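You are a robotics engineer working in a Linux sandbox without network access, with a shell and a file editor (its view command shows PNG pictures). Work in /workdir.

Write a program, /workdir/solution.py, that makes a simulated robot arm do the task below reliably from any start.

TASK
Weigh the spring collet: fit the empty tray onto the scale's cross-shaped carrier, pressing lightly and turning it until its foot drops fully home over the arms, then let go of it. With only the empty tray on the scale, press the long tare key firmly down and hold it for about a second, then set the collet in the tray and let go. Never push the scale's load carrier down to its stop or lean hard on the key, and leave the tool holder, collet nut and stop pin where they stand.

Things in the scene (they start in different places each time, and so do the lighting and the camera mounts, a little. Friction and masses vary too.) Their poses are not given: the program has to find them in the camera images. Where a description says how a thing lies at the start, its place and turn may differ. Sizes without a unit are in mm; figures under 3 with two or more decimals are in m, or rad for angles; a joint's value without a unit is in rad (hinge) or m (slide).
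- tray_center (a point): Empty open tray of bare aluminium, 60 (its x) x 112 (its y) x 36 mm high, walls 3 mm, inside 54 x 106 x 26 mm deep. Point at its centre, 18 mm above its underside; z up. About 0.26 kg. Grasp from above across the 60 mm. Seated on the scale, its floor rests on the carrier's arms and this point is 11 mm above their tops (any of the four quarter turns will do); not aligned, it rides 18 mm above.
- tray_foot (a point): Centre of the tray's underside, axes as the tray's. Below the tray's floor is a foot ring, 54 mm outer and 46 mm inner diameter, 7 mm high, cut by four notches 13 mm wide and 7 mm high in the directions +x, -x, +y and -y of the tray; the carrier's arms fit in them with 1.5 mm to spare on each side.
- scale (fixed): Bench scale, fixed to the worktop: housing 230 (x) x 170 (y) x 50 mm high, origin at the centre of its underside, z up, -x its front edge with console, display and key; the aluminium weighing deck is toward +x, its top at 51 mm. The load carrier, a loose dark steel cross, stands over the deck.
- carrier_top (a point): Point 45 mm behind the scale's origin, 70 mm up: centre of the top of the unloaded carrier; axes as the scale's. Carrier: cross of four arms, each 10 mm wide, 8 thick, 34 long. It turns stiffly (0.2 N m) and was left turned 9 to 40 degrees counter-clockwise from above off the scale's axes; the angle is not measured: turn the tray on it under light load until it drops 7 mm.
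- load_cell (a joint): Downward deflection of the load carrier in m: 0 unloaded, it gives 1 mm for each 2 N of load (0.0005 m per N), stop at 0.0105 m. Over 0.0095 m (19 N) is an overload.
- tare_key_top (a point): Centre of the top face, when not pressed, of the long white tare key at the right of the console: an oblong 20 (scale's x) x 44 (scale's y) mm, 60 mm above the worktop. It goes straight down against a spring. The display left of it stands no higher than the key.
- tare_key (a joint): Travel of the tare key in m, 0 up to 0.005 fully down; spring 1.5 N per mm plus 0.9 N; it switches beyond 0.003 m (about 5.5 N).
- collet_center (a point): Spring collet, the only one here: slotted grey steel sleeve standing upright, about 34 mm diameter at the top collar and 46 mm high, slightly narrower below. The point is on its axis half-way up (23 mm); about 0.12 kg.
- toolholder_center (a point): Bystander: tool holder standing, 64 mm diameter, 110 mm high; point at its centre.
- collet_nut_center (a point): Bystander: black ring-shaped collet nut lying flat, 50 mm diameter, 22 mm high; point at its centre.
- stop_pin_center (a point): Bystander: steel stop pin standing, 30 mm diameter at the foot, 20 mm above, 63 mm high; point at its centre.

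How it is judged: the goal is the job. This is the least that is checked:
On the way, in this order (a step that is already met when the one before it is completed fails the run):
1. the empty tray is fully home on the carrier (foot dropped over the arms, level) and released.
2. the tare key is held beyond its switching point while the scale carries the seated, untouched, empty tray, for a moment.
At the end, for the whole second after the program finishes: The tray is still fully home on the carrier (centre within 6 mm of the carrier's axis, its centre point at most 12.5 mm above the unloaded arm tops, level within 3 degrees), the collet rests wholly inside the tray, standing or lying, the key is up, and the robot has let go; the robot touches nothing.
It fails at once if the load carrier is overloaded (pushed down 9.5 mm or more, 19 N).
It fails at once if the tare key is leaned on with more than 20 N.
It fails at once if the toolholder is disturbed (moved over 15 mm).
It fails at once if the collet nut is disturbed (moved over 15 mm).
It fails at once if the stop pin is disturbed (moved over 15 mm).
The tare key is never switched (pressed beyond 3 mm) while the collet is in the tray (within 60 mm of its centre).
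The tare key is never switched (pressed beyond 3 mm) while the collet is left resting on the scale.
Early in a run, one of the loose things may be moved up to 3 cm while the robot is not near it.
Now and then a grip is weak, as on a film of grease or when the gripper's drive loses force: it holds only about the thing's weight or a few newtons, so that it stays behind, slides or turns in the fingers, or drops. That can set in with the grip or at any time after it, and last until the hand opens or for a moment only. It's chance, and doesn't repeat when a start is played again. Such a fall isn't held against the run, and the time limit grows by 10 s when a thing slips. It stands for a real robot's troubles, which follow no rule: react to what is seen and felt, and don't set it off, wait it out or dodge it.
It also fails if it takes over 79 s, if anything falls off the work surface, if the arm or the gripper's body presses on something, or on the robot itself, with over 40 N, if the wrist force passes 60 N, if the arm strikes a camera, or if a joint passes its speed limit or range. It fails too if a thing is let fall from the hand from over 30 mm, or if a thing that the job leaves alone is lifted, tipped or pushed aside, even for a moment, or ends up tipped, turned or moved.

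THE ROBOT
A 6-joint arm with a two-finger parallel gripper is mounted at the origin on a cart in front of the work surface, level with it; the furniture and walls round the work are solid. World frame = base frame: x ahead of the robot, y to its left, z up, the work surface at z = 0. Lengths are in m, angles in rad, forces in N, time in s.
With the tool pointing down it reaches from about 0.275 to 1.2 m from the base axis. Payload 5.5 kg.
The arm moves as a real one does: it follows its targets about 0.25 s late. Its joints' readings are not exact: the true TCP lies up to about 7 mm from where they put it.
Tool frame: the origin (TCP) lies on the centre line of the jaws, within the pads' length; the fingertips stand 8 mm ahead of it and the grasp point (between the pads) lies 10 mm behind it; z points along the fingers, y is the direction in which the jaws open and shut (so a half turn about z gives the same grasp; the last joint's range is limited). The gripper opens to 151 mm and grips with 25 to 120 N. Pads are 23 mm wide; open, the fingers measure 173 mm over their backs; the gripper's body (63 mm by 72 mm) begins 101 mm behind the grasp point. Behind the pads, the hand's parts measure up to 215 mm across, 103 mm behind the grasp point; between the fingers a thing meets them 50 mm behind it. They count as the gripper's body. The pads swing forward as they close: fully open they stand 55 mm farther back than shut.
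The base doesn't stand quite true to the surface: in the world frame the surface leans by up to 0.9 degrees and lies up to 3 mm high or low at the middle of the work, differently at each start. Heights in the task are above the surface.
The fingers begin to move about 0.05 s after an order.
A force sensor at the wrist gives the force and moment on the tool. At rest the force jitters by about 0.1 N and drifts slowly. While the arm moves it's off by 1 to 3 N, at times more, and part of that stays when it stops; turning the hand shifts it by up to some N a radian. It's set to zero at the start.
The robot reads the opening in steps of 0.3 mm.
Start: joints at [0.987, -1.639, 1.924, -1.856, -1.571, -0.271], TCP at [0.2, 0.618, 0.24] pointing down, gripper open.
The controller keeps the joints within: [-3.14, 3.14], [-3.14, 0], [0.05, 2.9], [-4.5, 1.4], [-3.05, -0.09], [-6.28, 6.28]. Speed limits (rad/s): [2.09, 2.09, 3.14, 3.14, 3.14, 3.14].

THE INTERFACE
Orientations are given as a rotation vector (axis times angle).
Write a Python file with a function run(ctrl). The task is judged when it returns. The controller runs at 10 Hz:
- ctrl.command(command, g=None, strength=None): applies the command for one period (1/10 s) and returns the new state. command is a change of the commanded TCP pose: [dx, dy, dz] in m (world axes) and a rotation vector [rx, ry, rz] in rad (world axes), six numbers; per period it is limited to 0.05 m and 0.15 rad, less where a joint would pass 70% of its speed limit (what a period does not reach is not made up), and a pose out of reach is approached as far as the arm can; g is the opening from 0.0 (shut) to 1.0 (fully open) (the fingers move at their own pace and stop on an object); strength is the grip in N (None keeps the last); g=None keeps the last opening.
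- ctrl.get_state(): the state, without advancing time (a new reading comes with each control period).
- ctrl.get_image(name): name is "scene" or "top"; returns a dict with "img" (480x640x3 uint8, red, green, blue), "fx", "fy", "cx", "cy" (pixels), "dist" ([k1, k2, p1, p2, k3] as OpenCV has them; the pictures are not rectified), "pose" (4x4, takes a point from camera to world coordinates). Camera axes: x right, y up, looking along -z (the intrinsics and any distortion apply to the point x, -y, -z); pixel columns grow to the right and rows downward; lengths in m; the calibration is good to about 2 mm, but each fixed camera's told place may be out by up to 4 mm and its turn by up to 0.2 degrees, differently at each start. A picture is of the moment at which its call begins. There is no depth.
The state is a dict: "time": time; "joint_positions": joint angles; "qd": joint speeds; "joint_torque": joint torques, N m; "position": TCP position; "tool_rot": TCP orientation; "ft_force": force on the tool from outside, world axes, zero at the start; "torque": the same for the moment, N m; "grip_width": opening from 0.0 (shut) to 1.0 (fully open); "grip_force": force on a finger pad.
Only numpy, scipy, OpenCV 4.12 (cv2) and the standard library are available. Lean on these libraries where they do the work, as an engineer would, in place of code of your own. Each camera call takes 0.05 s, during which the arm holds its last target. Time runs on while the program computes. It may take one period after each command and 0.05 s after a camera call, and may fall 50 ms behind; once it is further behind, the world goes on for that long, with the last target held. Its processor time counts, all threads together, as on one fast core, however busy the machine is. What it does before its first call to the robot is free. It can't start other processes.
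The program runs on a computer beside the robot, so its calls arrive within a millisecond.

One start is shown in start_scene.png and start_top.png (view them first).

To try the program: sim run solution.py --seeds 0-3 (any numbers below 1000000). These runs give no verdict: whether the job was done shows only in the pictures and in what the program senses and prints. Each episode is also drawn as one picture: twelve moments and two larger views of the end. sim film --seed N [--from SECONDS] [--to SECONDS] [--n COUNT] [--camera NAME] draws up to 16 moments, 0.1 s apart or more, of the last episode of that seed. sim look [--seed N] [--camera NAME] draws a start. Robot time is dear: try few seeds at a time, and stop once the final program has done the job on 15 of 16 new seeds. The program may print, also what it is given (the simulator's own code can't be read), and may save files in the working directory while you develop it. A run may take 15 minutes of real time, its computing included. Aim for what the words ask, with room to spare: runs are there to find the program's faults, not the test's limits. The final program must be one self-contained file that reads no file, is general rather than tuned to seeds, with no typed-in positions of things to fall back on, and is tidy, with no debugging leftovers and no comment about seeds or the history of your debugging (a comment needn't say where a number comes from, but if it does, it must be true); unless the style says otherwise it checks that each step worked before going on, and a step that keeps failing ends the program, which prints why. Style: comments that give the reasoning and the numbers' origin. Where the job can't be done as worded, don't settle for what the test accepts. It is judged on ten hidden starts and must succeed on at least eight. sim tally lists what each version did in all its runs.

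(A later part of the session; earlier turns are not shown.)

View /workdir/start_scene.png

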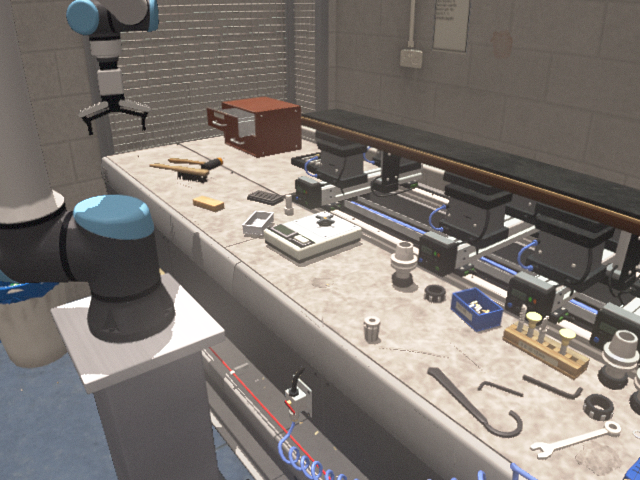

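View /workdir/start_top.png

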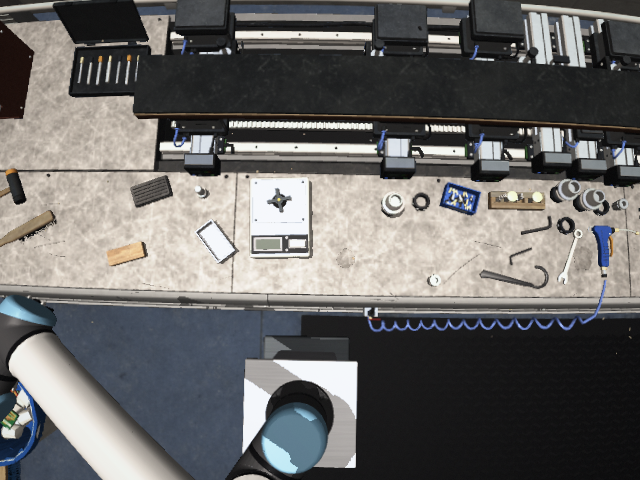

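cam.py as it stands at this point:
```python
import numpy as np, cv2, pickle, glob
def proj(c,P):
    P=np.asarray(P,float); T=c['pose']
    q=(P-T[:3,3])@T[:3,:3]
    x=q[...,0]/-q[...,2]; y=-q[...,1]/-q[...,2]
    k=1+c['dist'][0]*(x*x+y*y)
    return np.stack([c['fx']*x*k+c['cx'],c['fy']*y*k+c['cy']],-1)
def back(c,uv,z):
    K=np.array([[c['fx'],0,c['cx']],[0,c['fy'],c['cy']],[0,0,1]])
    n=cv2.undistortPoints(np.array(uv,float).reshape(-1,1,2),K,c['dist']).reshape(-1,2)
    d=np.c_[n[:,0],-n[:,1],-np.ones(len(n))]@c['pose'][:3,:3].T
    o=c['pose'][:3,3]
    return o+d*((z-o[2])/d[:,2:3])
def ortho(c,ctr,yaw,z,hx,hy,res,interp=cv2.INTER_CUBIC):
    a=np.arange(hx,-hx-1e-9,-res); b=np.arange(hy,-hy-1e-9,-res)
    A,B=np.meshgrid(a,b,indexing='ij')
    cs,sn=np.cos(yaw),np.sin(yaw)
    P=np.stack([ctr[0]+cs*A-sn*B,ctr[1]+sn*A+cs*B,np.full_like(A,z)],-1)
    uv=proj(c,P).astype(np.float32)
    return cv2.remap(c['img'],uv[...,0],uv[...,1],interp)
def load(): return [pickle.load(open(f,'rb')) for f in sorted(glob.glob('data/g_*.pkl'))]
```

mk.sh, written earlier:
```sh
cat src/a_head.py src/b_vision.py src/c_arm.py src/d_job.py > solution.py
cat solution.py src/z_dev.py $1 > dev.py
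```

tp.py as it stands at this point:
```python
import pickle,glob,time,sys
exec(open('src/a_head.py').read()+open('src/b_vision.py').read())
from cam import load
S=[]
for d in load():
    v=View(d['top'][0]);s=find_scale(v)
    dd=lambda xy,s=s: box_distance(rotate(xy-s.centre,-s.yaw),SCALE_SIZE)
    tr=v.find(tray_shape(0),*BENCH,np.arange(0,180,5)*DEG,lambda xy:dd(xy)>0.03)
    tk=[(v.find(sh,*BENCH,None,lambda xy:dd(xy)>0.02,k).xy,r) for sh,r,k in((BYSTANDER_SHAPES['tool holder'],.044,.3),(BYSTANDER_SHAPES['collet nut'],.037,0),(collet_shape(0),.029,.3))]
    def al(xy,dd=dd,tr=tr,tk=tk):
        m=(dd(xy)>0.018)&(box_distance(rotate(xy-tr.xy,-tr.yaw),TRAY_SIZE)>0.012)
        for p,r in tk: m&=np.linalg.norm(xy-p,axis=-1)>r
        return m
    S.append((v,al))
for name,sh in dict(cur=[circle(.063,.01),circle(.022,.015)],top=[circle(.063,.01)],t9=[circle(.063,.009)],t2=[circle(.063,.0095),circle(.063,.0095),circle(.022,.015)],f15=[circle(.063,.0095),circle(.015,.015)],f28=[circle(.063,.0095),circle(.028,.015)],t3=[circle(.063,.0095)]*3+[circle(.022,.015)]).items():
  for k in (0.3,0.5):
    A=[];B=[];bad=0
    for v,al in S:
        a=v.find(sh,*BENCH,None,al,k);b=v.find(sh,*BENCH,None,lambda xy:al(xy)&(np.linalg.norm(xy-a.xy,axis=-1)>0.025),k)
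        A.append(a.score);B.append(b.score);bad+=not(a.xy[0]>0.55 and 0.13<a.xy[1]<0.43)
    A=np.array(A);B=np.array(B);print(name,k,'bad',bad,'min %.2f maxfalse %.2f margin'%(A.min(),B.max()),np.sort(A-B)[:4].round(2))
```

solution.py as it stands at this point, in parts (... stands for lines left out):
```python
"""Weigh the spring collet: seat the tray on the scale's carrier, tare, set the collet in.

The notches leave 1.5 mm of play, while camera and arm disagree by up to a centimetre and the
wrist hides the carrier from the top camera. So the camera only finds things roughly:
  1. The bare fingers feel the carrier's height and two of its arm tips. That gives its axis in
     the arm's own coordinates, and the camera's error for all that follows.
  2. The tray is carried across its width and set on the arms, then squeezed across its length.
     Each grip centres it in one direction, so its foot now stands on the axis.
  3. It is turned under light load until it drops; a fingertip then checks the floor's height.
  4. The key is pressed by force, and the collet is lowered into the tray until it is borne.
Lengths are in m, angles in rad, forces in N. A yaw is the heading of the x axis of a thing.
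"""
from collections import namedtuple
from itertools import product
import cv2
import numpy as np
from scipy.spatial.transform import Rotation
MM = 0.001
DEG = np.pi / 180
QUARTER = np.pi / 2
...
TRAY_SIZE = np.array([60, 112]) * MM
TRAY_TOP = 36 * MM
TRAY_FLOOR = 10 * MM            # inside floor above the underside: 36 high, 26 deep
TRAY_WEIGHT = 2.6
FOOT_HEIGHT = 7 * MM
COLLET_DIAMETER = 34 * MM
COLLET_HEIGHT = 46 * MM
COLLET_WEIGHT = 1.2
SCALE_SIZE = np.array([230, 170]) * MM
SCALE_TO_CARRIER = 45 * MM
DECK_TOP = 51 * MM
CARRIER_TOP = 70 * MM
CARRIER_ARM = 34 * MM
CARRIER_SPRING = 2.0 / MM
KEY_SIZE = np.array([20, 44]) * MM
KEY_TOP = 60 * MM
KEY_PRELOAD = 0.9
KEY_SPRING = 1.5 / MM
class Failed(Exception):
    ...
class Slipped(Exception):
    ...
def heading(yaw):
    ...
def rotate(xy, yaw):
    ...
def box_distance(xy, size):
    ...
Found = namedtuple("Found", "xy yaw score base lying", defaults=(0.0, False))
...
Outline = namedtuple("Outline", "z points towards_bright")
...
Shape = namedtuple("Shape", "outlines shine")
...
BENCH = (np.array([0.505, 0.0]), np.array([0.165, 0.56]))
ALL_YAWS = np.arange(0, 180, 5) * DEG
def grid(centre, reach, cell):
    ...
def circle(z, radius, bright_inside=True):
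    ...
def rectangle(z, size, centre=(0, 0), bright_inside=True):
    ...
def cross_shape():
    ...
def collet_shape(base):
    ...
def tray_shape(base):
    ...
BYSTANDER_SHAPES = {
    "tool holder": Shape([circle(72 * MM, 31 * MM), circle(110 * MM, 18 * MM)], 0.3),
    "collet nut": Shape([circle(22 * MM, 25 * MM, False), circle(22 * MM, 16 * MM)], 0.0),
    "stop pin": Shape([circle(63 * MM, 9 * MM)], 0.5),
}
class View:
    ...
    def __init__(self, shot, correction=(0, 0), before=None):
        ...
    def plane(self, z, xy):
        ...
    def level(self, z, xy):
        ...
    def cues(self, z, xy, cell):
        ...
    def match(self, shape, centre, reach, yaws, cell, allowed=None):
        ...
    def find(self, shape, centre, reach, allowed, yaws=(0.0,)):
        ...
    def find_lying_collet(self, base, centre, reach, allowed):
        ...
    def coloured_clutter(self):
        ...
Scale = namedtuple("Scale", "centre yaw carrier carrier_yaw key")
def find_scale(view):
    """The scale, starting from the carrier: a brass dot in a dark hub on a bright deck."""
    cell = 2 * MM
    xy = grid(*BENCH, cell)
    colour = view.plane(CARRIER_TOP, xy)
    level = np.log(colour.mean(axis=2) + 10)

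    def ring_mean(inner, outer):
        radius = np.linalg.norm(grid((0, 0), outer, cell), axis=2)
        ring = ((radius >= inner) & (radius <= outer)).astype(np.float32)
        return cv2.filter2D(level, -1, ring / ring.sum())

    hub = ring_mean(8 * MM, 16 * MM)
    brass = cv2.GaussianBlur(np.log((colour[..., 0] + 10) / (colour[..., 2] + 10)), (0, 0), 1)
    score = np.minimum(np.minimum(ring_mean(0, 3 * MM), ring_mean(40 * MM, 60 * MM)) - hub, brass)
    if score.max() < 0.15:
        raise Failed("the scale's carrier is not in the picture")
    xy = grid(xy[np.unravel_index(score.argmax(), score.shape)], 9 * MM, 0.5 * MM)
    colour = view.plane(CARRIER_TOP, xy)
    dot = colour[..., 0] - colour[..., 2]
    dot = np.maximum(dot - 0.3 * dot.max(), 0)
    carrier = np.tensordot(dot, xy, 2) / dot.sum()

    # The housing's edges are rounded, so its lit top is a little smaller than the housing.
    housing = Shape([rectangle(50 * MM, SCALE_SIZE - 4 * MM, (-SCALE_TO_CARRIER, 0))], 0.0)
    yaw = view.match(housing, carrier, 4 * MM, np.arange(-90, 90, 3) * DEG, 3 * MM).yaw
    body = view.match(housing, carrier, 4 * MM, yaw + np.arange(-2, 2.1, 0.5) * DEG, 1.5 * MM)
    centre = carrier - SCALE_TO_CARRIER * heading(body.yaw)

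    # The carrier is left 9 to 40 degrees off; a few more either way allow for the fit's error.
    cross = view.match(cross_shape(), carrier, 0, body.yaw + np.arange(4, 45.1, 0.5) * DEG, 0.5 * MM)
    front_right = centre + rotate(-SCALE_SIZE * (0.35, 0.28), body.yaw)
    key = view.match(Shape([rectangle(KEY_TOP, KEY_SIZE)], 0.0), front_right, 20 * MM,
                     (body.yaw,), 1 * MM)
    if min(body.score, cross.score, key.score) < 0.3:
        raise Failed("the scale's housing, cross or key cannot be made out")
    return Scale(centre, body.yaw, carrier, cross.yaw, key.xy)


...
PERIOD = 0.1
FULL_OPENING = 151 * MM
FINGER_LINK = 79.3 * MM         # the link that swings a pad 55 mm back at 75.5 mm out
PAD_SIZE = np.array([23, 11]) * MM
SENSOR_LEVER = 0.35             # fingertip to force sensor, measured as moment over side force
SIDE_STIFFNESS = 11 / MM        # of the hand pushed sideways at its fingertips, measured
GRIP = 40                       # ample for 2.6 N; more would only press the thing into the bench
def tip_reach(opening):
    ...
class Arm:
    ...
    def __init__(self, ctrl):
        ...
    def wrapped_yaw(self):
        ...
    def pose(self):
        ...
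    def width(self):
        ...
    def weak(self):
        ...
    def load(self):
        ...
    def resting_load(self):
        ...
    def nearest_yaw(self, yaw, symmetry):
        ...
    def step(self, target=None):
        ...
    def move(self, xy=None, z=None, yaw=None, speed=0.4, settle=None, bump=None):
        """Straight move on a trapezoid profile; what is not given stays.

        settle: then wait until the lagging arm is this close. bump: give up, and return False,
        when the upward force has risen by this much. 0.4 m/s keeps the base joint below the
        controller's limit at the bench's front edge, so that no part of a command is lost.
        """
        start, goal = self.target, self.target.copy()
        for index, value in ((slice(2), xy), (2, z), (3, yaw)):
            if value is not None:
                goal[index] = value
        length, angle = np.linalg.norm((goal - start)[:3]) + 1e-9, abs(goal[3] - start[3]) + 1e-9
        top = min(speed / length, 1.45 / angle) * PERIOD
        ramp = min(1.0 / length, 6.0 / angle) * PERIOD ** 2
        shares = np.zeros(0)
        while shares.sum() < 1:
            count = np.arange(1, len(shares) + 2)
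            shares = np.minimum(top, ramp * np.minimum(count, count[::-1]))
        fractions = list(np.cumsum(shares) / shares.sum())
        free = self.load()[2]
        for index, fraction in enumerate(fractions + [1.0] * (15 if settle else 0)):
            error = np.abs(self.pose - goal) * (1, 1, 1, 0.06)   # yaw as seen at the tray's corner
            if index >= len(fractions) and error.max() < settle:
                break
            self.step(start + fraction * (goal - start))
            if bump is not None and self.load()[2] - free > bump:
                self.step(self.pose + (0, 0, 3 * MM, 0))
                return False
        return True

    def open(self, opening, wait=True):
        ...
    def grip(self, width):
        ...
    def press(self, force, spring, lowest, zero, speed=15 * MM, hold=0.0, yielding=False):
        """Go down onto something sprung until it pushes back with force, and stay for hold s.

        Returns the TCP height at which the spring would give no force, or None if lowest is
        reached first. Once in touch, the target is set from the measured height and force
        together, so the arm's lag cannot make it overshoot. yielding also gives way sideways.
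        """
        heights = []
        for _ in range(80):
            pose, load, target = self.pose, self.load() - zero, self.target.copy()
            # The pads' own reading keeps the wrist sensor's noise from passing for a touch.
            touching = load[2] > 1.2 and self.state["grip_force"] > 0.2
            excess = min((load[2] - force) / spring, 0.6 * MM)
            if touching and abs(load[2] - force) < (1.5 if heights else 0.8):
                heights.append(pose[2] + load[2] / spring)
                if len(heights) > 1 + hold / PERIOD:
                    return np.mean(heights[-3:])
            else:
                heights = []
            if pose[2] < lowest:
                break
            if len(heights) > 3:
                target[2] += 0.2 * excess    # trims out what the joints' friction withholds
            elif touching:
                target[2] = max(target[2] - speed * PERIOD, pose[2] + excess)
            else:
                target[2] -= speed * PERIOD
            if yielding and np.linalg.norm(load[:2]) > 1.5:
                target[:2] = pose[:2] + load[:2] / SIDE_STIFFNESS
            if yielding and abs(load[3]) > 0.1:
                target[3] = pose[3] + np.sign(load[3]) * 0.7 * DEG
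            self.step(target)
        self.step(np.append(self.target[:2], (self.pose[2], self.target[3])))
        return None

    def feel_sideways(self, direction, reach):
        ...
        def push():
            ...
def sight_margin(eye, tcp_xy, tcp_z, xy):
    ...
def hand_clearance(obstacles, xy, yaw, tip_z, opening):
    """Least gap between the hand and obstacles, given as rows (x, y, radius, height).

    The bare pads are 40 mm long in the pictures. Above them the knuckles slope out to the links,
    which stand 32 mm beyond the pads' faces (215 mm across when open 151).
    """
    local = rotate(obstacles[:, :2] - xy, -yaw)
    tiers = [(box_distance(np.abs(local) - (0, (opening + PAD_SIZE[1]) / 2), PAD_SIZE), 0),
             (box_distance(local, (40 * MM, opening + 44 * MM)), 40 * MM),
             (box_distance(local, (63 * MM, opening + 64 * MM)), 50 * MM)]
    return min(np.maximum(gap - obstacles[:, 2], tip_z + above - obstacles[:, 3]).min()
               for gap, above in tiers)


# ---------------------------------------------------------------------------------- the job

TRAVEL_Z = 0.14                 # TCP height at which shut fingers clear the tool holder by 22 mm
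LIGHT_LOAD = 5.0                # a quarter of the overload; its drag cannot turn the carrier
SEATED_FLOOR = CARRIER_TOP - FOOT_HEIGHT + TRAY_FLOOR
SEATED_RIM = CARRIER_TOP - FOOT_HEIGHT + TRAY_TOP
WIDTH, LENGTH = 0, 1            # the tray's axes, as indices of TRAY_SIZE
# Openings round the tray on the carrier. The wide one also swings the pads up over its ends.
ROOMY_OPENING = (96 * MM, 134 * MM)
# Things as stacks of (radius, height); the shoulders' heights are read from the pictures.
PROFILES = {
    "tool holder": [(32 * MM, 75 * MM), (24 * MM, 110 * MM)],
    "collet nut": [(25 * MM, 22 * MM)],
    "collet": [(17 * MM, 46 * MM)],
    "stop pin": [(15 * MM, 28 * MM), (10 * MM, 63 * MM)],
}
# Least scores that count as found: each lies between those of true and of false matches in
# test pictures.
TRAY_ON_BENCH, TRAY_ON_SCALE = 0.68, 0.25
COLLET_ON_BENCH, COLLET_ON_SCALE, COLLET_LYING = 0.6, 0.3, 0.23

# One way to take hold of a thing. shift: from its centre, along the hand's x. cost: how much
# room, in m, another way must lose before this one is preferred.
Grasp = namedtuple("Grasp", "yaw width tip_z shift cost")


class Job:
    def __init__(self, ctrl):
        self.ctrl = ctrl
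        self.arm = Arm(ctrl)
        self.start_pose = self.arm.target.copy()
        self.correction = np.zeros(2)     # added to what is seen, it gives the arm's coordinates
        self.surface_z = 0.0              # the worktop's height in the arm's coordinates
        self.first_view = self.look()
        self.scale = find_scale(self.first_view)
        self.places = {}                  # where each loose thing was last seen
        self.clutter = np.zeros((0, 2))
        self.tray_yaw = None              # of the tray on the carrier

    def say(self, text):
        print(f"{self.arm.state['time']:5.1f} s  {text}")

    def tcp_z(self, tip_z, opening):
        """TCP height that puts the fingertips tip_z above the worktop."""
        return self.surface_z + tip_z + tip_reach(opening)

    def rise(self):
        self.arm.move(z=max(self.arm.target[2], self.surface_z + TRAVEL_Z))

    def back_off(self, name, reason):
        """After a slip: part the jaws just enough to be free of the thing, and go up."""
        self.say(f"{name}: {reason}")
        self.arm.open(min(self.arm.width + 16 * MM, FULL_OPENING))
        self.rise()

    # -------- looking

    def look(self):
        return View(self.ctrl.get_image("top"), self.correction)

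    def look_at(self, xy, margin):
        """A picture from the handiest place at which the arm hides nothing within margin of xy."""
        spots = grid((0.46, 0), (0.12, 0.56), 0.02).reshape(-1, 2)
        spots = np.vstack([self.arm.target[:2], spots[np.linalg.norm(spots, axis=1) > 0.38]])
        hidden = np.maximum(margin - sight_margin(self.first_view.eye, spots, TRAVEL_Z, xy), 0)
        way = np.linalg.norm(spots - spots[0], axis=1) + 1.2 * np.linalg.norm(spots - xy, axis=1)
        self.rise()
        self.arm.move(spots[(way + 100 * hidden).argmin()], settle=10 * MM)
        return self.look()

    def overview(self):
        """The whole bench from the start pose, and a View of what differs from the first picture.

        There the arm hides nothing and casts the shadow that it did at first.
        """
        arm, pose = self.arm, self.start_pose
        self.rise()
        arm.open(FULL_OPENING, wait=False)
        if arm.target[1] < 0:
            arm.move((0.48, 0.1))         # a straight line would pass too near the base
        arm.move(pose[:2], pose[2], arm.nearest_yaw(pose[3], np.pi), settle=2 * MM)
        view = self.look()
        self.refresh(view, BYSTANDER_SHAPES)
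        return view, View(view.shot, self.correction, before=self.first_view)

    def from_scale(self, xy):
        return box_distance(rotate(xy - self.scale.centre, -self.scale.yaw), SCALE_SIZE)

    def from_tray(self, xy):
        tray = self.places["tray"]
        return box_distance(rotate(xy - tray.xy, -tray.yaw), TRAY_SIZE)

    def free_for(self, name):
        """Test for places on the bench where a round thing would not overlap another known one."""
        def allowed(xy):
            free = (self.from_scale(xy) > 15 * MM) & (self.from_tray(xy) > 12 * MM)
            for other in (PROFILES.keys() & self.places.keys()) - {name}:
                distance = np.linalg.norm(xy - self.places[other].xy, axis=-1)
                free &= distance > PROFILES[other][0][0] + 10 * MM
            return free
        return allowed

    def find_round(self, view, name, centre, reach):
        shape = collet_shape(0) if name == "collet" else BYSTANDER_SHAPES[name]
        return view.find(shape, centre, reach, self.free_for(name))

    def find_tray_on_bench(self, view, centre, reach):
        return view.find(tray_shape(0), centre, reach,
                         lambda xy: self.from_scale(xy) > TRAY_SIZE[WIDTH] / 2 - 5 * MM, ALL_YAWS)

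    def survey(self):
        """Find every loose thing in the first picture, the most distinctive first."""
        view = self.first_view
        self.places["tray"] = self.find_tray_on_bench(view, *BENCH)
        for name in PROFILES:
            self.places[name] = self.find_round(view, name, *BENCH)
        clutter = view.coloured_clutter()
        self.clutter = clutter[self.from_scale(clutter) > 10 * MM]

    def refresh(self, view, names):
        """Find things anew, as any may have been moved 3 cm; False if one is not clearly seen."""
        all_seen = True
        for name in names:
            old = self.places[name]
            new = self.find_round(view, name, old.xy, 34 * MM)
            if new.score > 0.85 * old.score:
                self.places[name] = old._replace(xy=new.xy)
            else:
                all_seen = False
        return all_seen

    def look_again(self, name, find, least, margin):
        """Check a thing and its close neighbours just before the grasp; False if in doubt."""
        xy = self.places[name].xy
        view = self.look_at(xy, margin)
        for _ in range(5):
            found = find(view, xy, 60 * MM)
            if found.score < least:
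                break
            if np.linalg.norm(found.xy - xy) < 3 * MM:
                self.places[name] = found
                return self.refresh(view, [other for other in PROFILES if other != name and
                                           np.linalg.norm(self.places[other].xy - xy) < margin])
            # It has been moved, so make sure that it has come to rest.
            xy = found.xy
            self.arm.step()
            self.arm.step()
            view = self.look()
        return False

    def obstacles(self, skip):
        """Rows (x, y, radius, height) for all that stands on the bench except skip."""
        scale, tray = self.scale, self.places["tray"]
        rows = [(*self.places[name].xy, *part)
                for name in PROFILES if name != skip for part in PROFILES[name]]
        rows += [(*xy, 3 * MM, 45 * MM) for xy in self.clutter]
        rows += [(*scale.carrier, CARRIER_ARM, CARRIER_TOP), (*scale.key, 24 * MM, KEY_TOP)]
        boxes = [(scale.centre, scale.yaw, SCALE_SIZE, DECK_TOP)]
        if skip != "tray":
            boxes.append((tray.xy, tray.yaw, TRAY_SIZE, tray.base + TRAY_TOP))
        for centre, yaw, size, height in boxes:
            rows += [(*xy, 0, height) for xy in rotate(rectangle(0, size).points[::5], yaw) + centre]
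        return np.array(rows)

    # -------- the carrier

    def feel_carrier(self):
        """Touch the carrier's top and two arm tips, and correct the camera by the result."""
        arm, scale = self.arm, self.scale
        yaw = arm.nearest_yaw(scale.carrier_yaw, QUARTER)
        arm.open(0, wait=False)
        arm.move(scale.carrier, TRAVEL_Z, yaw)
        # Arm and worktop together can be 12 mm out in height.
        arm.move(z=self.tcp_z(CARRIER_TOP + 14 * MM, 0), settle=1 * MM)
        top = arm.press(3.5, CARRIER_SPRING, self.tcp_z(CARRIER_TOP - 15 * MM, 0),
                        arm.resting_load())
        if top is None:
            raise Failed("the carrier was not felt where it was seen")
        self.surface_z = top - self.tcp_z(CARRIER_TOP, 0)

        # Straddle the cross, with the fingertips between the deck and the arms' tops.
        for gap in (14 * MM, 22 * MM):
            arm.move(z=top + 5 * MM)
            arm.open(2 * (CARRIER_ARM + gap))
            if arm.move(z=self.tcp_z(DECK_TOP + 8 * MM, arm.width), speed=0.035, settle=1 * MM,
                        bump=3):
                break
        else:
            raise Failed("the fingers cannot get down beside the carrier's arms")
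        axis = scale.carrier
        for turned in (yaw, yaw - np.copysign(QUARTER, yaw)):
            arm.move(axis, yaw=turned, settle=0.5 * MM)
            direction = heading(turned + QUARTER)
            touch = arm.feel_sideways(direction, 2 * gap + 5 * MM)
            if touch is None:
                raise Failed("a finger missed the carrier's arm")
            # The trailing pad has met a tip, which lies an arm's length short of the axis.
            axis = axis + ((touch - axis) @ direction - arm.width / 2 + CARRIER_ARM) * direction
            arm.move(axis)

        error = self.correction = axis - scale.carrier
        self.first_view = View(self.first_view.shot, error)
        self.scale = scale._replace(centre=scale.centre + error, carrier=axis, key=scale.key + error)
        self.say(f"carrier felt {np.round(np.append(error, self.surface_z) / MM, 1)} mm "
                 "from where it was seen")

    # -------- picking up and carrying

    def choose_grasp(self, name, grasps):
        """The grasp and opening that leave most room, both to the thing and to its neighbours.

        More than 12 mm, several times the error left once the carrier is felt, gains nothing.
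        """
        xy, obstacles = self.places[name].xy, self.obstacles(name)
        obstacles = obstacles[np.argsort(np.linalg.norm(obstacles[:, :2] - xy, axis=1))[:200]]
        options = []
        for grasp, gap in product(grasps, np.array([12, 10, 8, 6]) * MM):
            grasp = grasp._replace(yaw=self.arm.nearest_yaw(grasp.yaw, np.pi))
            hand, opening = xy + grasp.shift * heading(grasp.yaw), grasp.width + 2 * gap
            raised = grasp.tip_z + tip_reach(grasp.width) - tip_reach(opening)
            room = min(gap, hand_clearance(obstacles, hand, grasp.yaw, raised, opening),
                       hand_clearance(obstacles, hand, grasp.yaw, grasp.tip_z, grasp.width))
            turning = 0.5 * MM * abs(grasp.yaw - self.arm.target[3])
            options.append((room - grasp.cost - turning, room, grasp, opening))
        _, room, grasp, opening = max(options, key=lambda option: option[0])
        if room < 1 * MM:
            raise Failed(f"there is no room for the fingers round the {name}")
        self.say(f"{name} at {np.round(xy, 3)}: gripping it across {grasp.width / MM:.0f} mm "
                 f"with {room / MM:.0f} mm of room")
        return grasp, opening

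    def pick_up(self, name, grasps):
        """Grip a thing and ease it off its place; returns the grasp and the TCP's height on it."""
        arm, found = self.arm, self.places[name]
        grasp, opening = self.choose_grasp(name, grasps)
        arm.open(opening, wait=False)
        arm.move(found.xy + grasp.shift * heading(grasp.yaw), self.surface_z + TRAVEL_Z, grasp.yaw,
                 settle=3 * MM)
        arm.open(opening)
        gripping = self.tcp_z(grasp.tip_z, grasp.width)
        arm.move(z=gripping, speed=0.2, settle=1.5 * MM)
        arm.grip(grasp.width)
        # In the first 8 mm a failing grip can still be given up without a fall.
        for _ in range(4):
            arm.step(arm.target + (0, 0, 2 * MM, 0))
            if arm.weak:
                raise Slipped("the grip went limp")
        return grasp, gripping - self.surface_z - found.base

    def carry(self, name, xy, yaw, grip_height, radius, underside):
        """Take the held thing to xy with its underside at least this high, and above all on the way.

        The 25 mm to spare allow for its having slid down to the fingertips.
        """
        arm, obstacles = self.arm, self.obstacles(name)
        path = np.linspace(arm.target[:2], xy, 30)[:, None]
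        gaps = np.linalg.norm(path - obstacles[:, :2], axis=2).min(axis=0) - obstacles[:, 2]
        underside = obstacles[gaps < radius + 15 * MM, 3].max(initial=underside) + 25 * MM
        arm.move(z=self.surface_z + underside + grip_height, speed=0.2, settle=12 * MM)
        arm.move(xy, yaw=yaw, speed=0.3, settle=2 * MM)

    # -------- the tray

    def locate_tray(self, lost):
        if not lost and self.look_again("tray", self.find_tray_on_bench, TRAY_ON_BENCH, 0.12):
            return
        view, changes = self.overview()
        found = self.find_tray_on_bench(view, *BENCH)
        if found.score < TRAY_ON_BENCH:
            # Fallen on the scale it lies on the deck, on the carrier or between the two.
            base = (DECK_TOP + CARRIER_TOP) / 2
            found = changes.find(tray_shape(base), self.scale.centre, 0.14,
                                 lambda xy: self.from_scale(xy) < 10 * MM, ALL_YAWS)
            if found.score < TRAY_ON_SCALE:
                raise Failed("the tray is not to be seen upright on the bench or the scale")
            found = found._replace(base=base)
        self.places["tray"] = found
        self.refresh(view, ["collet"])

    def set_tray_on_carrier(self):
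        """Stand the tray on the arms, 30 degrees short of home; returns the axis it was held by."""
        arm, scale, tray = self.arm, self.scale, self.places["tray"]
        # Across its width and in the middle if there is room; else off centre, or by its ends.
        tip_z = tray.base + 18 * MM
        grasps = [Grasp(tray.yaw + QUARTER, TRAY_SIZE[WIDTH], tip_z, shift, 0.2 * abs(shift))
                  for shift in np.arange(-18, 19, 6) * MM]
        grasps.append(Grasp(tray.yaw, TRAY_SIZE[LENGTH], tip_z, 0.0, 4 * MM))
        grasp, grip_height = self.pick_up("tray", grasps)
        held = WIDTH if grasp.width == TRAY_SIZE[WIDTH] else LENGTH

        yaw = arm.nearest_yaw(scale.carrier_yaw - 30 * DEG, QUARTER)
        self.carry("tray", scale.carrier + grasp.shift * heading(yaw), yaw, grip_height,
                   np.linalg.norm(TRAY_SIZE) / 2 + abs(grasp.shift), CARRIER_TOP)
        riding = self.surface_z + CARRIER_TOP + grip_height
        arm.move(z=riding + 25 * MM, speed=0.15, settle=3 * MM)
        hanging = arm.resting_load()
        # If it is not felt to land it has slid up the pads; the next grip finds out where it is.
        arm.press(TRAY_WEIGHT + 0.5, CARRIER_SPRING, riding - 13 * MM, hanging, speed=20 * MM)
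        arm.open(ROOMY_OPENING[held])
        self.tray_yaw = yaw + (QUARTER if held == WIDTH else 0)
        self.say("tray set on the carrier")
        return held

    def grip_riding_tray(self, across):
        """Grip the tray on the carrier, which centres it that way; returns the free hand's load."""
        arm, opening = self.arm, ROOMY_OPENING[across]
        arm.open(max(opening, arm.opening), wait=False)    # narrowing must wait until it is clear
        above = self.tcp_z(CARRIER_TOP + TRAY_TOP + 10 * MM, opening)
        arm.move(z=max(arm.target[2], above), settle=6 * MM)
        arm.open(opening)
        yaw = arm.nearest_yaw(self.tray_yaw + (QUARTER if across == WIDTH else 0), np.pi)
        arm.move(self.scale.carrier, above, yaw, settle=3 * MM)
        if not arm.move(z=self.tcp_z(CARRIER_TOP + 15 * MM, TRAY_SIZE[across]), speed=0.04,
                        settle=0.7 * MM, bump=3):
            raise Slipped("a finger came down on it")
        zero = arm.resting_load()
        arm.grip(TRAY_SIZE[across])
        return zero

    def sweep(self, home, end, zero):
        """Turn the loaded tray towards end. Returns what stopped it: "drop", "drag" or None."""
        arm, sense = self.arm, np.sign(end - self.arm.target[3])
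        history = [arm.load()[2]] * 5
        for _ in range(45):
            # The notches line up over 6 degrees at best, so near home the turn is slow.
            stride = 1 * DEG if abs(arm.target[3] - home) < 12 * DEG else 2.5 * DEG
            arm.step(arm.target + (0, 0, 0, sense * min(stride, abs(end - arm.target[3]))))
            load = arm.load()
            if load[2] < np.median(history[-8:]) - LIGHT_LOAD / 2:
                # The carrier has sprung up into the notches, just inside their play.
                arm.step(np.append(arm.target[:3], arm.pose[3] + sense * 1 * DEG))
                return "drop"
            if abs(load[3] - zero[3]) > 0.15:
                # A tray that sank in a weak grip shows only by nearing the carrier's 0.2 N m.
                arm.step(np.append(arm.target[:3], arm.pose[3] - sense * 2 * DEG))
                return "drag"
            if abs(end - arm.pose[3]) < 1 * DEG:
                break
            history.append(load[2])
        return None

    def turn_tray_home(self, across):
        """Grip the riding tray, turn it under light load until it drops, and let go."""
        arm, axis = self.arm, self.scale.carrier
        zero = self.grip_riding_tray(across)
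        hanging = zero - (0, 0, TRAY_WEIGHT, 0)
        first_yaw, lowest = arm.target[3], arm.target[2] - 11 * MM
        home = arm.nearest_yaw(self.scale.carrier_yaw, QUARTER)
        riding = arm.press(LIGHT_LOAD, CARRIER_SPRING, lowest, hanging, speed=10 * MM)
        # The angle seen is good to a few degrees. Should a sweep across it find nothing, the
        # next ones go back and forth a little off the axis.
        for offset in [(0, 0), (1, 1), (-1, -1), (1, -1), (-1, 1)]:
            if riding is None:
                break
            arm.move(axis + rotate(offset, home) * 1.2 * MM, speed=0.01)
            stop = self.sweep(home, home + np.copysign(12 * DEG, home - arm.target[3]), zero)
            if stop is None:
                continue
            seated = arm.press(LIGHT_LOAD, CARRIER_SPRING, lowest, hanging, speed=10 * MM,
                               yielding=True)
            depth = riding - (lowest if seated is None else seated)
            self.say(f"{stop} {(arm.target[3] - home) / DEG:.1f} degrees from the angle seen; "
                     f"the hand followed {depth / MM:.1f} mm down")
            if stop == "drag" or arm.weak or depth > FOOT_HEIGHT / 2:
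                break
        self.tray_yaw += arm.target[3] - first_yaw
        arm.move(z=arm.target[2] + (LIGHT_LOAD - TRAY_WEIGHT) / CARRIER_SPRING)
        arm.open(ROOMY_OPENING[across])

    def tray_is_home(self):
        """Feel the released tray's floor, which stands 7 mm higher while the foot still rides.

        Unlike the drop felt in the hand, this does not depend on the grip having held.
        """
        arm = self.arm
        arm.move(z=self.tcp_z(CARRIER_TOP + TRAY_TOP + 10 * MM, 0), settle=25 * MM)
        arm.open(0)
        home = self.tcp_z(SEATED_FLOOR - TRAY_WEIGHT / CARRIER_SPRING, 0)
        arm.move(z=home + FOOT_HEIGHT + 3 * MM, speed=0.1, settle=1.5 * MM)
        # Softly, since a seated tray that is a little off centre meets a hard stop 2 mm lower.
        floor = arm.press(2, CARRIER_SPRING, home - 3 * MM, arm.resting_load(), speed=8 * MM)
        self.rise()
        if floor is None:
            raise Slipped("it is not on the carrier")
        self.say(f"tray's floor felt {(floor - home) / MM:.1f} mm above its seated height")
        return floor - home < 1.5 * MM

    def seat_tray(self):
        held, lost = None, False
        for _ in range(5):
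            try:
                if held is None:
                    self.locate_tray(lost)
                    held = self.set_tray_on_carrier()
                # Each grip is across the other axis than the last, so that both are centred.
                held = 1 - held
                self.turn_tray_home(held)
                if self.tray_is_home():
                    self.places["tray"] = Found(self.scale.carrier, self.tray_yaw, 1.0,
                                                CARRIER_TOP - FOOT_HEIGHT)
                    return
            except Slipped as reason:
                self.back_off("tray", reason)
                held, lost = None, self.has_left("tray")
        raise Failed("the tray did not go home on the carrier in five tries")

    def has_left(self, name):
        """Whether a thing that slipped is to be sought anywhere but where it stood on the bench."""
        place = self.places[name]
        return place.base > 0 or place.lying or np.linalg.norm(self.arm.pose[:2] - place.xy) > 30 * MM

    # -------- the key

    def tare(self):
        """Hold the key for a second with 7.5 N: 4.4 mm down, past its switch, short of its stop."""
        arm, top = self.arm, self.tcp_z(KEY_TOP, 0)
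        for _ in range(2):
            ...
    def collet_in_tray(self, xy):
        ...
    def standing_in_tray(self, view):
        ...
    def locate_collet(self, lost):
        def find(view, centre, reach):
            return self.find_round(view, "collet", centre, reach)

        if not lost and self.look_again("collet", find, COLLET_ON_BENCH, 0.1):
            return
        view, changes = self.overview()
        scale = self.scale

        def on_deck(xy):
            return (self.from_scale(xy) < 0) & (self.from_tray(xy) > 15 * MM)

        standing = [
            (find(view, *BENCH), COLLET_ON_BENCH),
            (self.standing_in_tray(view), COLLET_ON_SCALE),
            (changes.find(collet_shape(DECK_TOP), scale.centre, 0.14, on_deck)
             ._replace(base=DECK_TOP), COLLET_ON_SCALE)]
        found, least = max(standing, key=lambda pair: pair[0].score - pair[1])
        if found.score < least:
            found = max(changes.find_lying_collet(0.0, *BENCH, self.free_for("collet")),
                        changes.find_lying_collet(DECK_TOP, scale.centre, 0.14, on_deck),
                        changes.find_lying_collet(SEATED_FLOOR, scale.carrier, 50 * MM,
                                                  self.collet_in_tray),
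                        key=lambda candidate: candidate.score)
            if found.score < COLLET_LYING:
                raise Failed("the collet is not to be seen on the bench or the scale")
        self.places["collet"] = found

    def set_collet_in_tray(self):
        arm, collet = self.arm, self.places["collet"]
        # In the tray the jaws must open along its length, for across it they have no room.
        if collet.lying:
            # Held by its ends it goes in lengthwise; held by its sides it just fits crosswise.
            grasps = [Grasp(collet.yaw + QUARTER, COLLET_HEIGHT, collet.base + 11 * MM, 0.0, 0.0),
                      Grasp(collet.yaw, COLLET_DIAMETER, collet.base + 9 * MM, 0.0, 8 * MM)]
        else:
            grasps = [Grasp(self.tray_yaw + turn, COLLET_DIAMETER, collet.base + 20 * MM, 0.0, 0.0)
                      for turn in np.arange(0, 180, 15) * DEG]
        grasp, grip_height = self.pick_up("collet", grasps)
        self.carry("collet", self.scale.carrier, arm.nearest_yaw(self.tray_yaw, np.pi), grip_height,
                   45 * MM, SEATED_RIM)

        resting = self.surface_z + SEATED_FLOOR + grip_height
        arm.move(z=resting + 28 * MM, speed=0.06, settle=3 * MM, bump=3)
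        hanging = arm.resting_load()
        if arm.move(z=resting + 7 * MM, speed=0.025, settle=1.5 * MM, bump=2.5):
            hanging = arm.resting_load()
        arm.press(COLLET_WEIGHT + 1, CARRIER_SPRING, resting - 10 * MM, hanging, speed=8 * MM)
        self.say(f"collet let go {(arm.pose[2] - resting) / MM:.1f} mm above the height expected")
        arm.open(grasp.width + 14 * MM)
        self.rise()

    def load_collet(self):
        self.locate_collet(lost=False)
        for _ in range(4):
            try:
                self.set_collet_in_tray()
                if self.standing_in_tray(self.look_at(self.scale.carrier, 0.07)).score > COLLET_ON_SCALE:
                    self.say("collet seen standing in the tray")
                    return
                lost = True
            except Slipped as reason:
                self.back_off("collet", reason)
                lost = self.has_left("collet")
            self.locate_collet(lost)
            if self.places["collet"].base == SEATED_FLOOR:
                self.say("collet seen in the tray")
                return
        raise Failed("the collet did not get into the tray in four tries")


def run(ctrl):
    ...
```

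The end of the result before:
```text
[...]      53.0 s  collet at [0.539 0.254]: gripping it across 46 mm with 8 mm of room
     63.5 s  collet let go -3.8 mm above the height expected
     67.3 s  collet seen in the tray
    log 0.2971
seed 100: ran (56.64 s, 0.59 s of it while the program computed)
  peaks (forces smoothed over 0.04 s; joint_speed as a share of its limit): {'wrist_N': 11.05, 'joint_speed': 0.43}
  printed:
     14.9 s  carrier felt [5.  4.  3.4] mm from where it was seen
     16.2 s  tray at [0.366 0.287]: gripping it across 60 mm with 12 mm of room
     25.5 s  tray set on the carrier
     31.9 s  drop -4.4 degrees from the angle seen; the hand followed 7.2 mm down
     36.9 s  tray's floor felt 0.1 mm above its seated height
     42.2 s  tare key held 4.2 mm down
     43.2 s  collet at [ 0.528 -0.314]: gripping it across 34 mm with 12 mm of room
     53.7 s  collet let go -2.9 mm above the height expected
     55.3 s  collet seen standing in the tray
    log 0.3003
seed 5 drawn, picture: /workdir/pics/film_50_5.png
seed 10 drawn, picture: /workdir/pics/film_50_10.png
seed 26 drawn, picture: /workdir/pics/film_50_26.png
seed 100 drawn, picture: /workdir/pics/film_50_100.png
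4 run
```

```bash
cd /workdir; python3 - <<'E'
def sub(s,a,b):
    assert s.count(a)==1,(a,s.count(a));return s.replace(a,b)
s=open('src/c_arm.py').read()
s=sub(s,'''        when the upward force has risen by this much. 0.4 m/s keeps the base joint below the
        controller's limit at the bench's front edge, so that no part of a command is lost.
''','''        when the upward force has risen by this much.

        The controller drops whatever would take a joint past 70% of its limit, which would falsify
        self.target. So the path is bowed to stay INNER_RADIUS from the base, where 0.4 m/s turns
        the base joint at 1.3 rad/s, and base and tool together turn at 2 rad/s at most.
''')
s=sub(s,"top = min(speed / length, 1.45 / angle) * PERIOD","top = min(speed / length, 1.45 / angle, 2.0 / (angle + length * 1.3 / 0.4)) * PERIOD")
s=sub(s,'''        free = self.load()[2]
''','''        inner = min(INNER_RADIUS, np.linalg.norm(start[:2]), np.linalg.norm(goal[:2]))
        free = self.load()[2]
''')
s=sub(s,'''            self.step(start + fraction * (goal - start))
            if bump is not None and self.load()[2] - free > bump:
''','''            target = start + fraction * (goal - start)
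            target[:2] *= max(1, inner / np.linalg.norm(target[:2]))
            self.step(target)
            if bump is not None and self.pads_loaded and self.load()[2] - free > bump:
''')
s=sub(s,'''            # The pads' own reading keeps the wrist sensor's noise from passing for a touch.
            touching = load[2] > 1.2 and self.state["grip_force"] > 0.2
''','''            touching = self.pads_loaded and load[2] > 1.2
''')
s=sub(s,'''    @property
    def weak(''','''    @property
    def pads_loaded(self):
        """The pads' own reading, which keeps the wrist sensor's noise from passing for a touch."""
        return self.state["grip_force"] > 0.2

    @property
    def weak(''')
s=sub(s,"GRIP = 40 ","INNER_RADIUS = 0.355\nGRIP = 40 ")
s=sub(s,"Straight move on a trapezoid profile","Move on a trapezoid speed profile")
open('src/c_arm.py','w').write(s)

s=open('src/d_job.py').read()
a=s.index('# Least scores');b=s.index('# One way to take')
s=s[:a]+'''# Least scores that count as found: each lies between those of true and of false matches in
# test pictures.
ON_BENCH = {"tray": 0.68, "tool holder": 0.47, "collet nut": 0.6, "collet": 0.6, "stop pin": 0.73}
TRAY_ON_SCALE, COLLET_ON_SCALE, COLLET_LYING = 0.25, 0.3, 0.23

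'''+s[b:]
s=sub(s,'''        if arm.target[1] < 0:
            arm.move((0.48, 0.1))         # a straight line would pass too near the base
''','')
a=s.index('    def free_for(');b=s.index('    def obstacles(')
s=s[:a]+'''    def free_for(self, name):
        """Test for places on the bench where a thing would not overlap another known one."""
        def allowed(xy):
            if name == "tray":
                return self.from_scale(xy) > TRAY_SIZE[WIDTH] / 2 - 5 * MM
            free = (self.from_scale(xy) > 15 * MM) & (self.from_tray(xy) > 12 * MM)
            for other in (PROFILES.keys() & self.places.keys()) - {name}:
                distance = np.linalg.norm(xy - self.places[other].xy, axis=-1)
                free &= distance > PROFILES[other][0][0] + 10 * MM
            return free
        return allowed

    def find_on_bench(self, view, name, centre, reach):
        """The best match for a thing standing upright on the bench."""
        if name == "tray":
            return view.find(tray_shape(0), centre, reach, self.free_for(name), ALL_YAWS)
        shape = collet_shape(0) if name == "collet" else BYSTANDER_SHAPES[name]
        return view.find(shape, centre, reach, self.free_for(name))

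    def survey(self):
        """Find every loose thing in the first picture, the most distinctive first.

        What stood in the arm's shadow then is sought again now that the arm is elsewhere.
        """
        for name, least in ON_BENCH.items():
            found = self.find_on_bench(self.first_view, name, *BENCH)
            if found.score < least:
                again = self.find_on_bench(self.look(), name, *BENCH)
                found = again if again.score >= least else found
            self.places[name] = found
        clutter = self.first_view.coloured_clutter()
        self.clutter = clutter[self.from_scale(clutter) > 10 * MM]

    def refresh(self, view, names):
        """Find things anew, as any may have been moved 3 cm; False if one is not clearly seen."""
        all_seen = True
        for name in names:
            found = self.find_on_bench(view, name, self.places[name].xy, 34 * MM)
            if found.score >= ON_BENCH[name]:
                self.places[name] = found
            else:
                all_seen = False
        return all_seen

    def look_again(self, name, margin):
        """Check a thing and its close neighbours just before the grasp; False if in doubt."""
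        xy = self.places[name].xy
        view = self.look_at(xy, margin)
        for _ in range(5):
            found = self.find_on_bench(view, name, xy, 60 * MM)
            if found.score < ON_BENCH[name]:
                break
            if np.linalg.norm(found.xy - xy) < 3 * MM:
                self.places[name] = found
                return self.refresh(view, [other for other in PROFILES if other != name and
                                           np.linalg.norm(self.places[other].xy - xy) < margin])
            # It has been moved, so make sure that it has come to rest.
            xy = found.xy
            self.arm.step()
            self.arm.step()
            view = self.look()
        return False

    def has_left(self, name):
        """Whether a thing that slipped is to be sought elsewhere than upright where it stood."""
        place = self.places[name]
        carried = np.linalg.norm(self.arm.pose[:2] - place.xy) > 30 * MM
        return carried or place.lying or place.base > 0

'''+s[b:]
a=s.rindex('    def has_left(');b=s.index('    # -------- the key')
s=s[:a]+s[b:]
s=sub(s,'self.look_again("tray", self.find_tray_on_bench, TRAY_ON_BENCH, 0.12)','self.look_again("tray", 0.12)')
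s=sub(s,'''        found = self.find_tray_on_bench(view, *BENCH)
        if found.score < TRAY_ON_BENCH:''','''        found = self.find_on_bench(view, "tray", *BENCH)
        if found.score < ON_BENCH["tray"]:''')
s=sub(s,'''        def find(view, centre, reach):
            return self.find_round(view, "collet", centre, reach)

        if not lost and self.look_again("collet", find, COLLET_ON_BENCH, 0.1):''','''        """Where it stood, or after a fall: standing or lying, on bench or deck or in the tray."""
        if not lost and self.look_again("collet", 0.1):''')
s=sub(s,'(find(view, *BENCH), COLLET_ON_BENCH)','(self.find_on_bench(view, "collet", *BENCH), ON_BENCH["collet"])')
s=sub(s,"return floor - home < 1.5 * MM","return abs(floor - home) < 1.4 * MM")
s=sub(s,'''    def set_collet_in_tray(self):
''','''    def set_collet_in_tray(self):
        """Returns whether the collet was felt to land."""
''')
s=sub(s,'''        arm.press(COLLET_WEIGHT + 1, CARRIER_SPRING, resting - 10 * MM, hanging, speed=8 * MM)
        self.say(f"collet let go {(arm.pose[2] - resting) / MM:.1f} mm above the height expected")
        arm.open(grasp.width + 14 * MM)
        self.rise()
''','''        landed = arm.press(COLLET_WEIGHT + 1, CARRIER_SPRING, resting - 12 * MM, hanging,
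                           speed=8 * MM)
        self.say(f"collet let go {(arm.pose[2] - resting) / MM:.1f} mm above the height expected")
        arm.open(grasp.width + 14 * MM)
        self.rise()
        return landed is not None
''')
s=sub(s,'''                self.set_collet_in_tray()
                if self.standing_in_tray(self.look_at(self.scale.carrier, 0.07)).score > COLLET_ON_SCALE:
''','''                # Looking can take 6 s; when those are not left, the touch has to be proof enough.
                if self.set_collet_in_tray() and self.arm.state["time"] > TIME_LIMIT - 8:
                    self.say("collet felt to rest in the tray")
                    return
                view = self.look_at(self.scale.carrier, 0.07)
                if self.standing_in_tray(view).score > COLLET_ON_SCALE:
''')
s=sub(s,"TRAVEL_Z = 0.14 ","TIME_LIMIT = 79\nTRAVEL_Z = 0.14 ")
s=sub(s,'''        """Take the held thing to xy with its underside at least this high, and above all on the way.

        The 25 mm to spare allow for its having slid down to the fingertips.
''','''        """Take the held thing to xy, its underside above the height given and all on the way.

        It goes 25 mm higher than that in case it has slid down to the fingertips.
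''')
s=sub(s,'''            rows += [(*xy, 0, height) for xy in rotate(rectangle(0, size).points[::5], yaw) + centre]
''','''            border = rotate(rectangle(0, size).points[::5], yaw) + centre
            rows += [(*xy, 0, height) for xy in border]
''')
s=sub(s,'''        self.scale = scale._replace(centre=scale.centre + error, carrier=axis, key=scale.key + error)
''','''        self.scale = scale._replace(carrier=axis, centre=scale.centre + error,
                                    key=scale.key + error)
''')
s=sub(s,"LIGHT_LOAD = 5.0                # a quarter of the overload; its drag cannot turn the carrier","LIGHT_LOAD = 5.0                # a quarter of the overload; too little drag to turn the carrier")
s=sub(s,'''        # Softly, since a seated tray that is a little off centre meets a hard stop 2 mm lower.''','''        # Softly: a seated tray that is a little off centre can meet a hard stop 2 mm lower.''')
open('src/d_job.py','w').write(s)

s=open('src/b_vision.py').read()
s=sub(s,'''    cross = view.match(cross_shape(), carrier, 0, body.yaw + np.arange(4, 45.1, 0.5) * DEG, 0.5 * MM)
''','''    turns = np.arange(4, 45.1, 0.5) * DEG
    cross = view.match(cross_shape(), carrier, 0, body.yaw + turns, 0.5 * MM)
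''')
open('src/b_vision.py','w').write(s)
s=open('src/a_head.py').read()
s=sub(s,'''  2. The tray is carried across its width and set on the arms, then squeezed across its length.
     Each grip centres it in one direction, so its foot now stands on the axis.''','''  2. The tray is carried by one pair of walls, set on the arms, and gripped by the other pair.
     Each grip centres it in one direction, so its foot now stands on the axis.''')
open('src/a_head.py','w').write(s)
E
sh mk.sh; awk 'length>100{print FILENAME": "FNR}' solution.py; python3 -m pyflakes solution.py 2>&1 | head
cat > ts.py <<'E'
import pickle,glob
exec(open('solution.py').read())
from cam import load
for i,d in enumerate(load()):
    class C:
        get_state=lambda s:d['state']
        get_image=lambda s,n:d[n][0]
    j=Job(C());j.survey();j.say=lambda t:print('   ',t[t.index(':')+2:],end='')
    print(i,' '.join('%.2f'%(f.score-ON_BENCH[n]) for n,f in j.places.items()),end='')
    t=j.places['tray'];g=[Grasp(t.yaw+QUARTER,.06,.018,s,.2*abs(s)) for s in np.arange(-18,19,6)*MM]+[Grasp(t.yaw,.112,.018,0,.004)]
    print(' shift',j.choose_grasp('tray',g)[0].shift,end='');j.choose_grasp('collet',[Grasp(a*DEG,.034,.02,0,0) for a in range(0,180,15)]);print()
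E
python3 ts.py
```

```text
0 0.18 0.29 0.20 0.18 0.16    gripping it across 60 mm with 12 mm of room shift 0.0    gripping it across 34 mm with 12 mm of room
1 0.12 0.25 0.27 0.12 0.13    gripping it across 60 mm with 10 mm of room shift 0.0    gripping it across 34 mm with 12 mm of room
2 0.16 0.22 0.26 0.08 0.15    gripping it across 60 mm with 11 mm of room shift 0.0    gripping it across 34 mm with 12 mm of room
3 0.18 0.15 0.15 0.22 0.14    gripping it across 60 mm with 12 mm of room shift 0.0    gripping it across 34 mm with 12 mm of room
4 0.15 0.29 0.22 0.14 0.13    gripping it across 60 mm with 12 mm of room shift 0.0    gripping it across 34 mm with 12 mm of room
5 0.08 0.29 0.21 0.16 0.14    gripping it across 60 mm with 12 mm of room shift -0.006    gripping it across 34 mm with 12 mm of room
6 0.11 0.24 0.23 0.11 0.14    gripping it across 60 mm with 12 mm of room shift 0.0    gripping it across 34 mm with 12 mm of room
7 0.14 0.29 0.25 0.16 0.17    gripping it across 60 mm with 12 mm of room shift 0.0    gripping it across 34 mm with 12 mm of room
8 0.08 0.24 0.25 0.15 0.14    gripping it across 60 mm with 12 mm of room shift 0.0    gripping it across 34 mm with 12 mm of room
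9 0.15 0.26 0.23 0.16 0.14    gripping it across 60 mm with 12 mm of room shift 0.0    gripping it across 34 mm with 12 mm of room
10 0.17 0.15 0.22 0.24 0.18    gripping it across 60 mm with 12 mm of room shift 0.0    gripping it across 34 mm with 12 mm of room
11 0.18 0.31 0.22 0.13 0.15    gripping it across 60 mm with 12 mm of room shift 0.0    gripping it across 34 mm with 12 mm of room
12 0.15 0.28 0.24 0.18 0.14    gripping it across 60 mm with 12 mm of room shift 0.0    gripping it across 34 mm with 12 mm of room
13 0.17 0.31 0.20 0.15 0.15    gripping it across 60 mm with 12 mm of room shift 0.0    gripping it across 34 mm with 12 mm of room
14 0.11 0.21 0.18 0.19 0.17    gripping it across 112 mm with 12 mm of room shift 0    gripping it across 34 mm with 12 mm of room
15 0.10 0.26 0.21 0.15 0.11    gripping it across 60 mm with 12 mm of room shift 0.0    gripping it across 34 mm with 7 mm of room
16 0.12 0.27 0.25 0.15 0.15    gripping it across 60 mm with 12 mm of room shift 0.0    gripping it across 34 mm with 12 mm of room
17 0.19 0.27 0.24 0.18 0.16    gripping it across 60 mm with 12 mm of room shift 0.0    gripping it across 34 mm with 12 mm of room
18 0.20 0.30 0.17 0.19 0.18    gripping it across 60 mm with 12 mm of room shift 0.0    gripping it across 34 mm with 12 mm of room
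19 0.18 0.29 0.24 0.13 0.16    gripping it across 60 mm with 12 mm of room shift 0.0    gripping it across 34 mm with 12 mm of room
20 0.16 0.07 0.07 0.22 0.12    gripping it across 60 mm with 12 mm of room shift 0.0    gripping it across 34 mm with 12 mm of room
21 0.15 0.25 0.20 0.22 0.16    gripping it across 60 mm with 12 mm of room shift 0.0    gripping it across 34 mm with 12 mm of room
22 0.19 0.21 0.16 0.25 0.18    gripping it across 60 mm with 12 mm of room shift 0.0    gripping it across 34 mm with 12 mm of room
23 0.11 0.23 0.25 0.12 0.10    gripping it across 60 mm with 12 mm of room shift 0.006    gripping it across 34 mm with 12 mm of room
24 0.11 0.22 0.22 0.09 0.08    gripping it across 60 mm with 12 mm of room shift 0.0    gripping it across 34 mm with 12 mm of room
25 0.19 0.23 0.09 0.17 0.15    gripping it across 60 mm with 12 mm of room shift 0.0    gripping it across 34 mm with 12 mm of room
26 0.16 0.30 0.20 0.17 0.14    gripping it across 112 mm with 12 mm of room shift 0    gripping it across 34 mm with 12 mm of room
27 0.17 0.28 0.23 0.19 0.16    gripping it across 60 mm with 12 mm of room shift 0.0    gripping it across 34 mm with 12 mm of room
```

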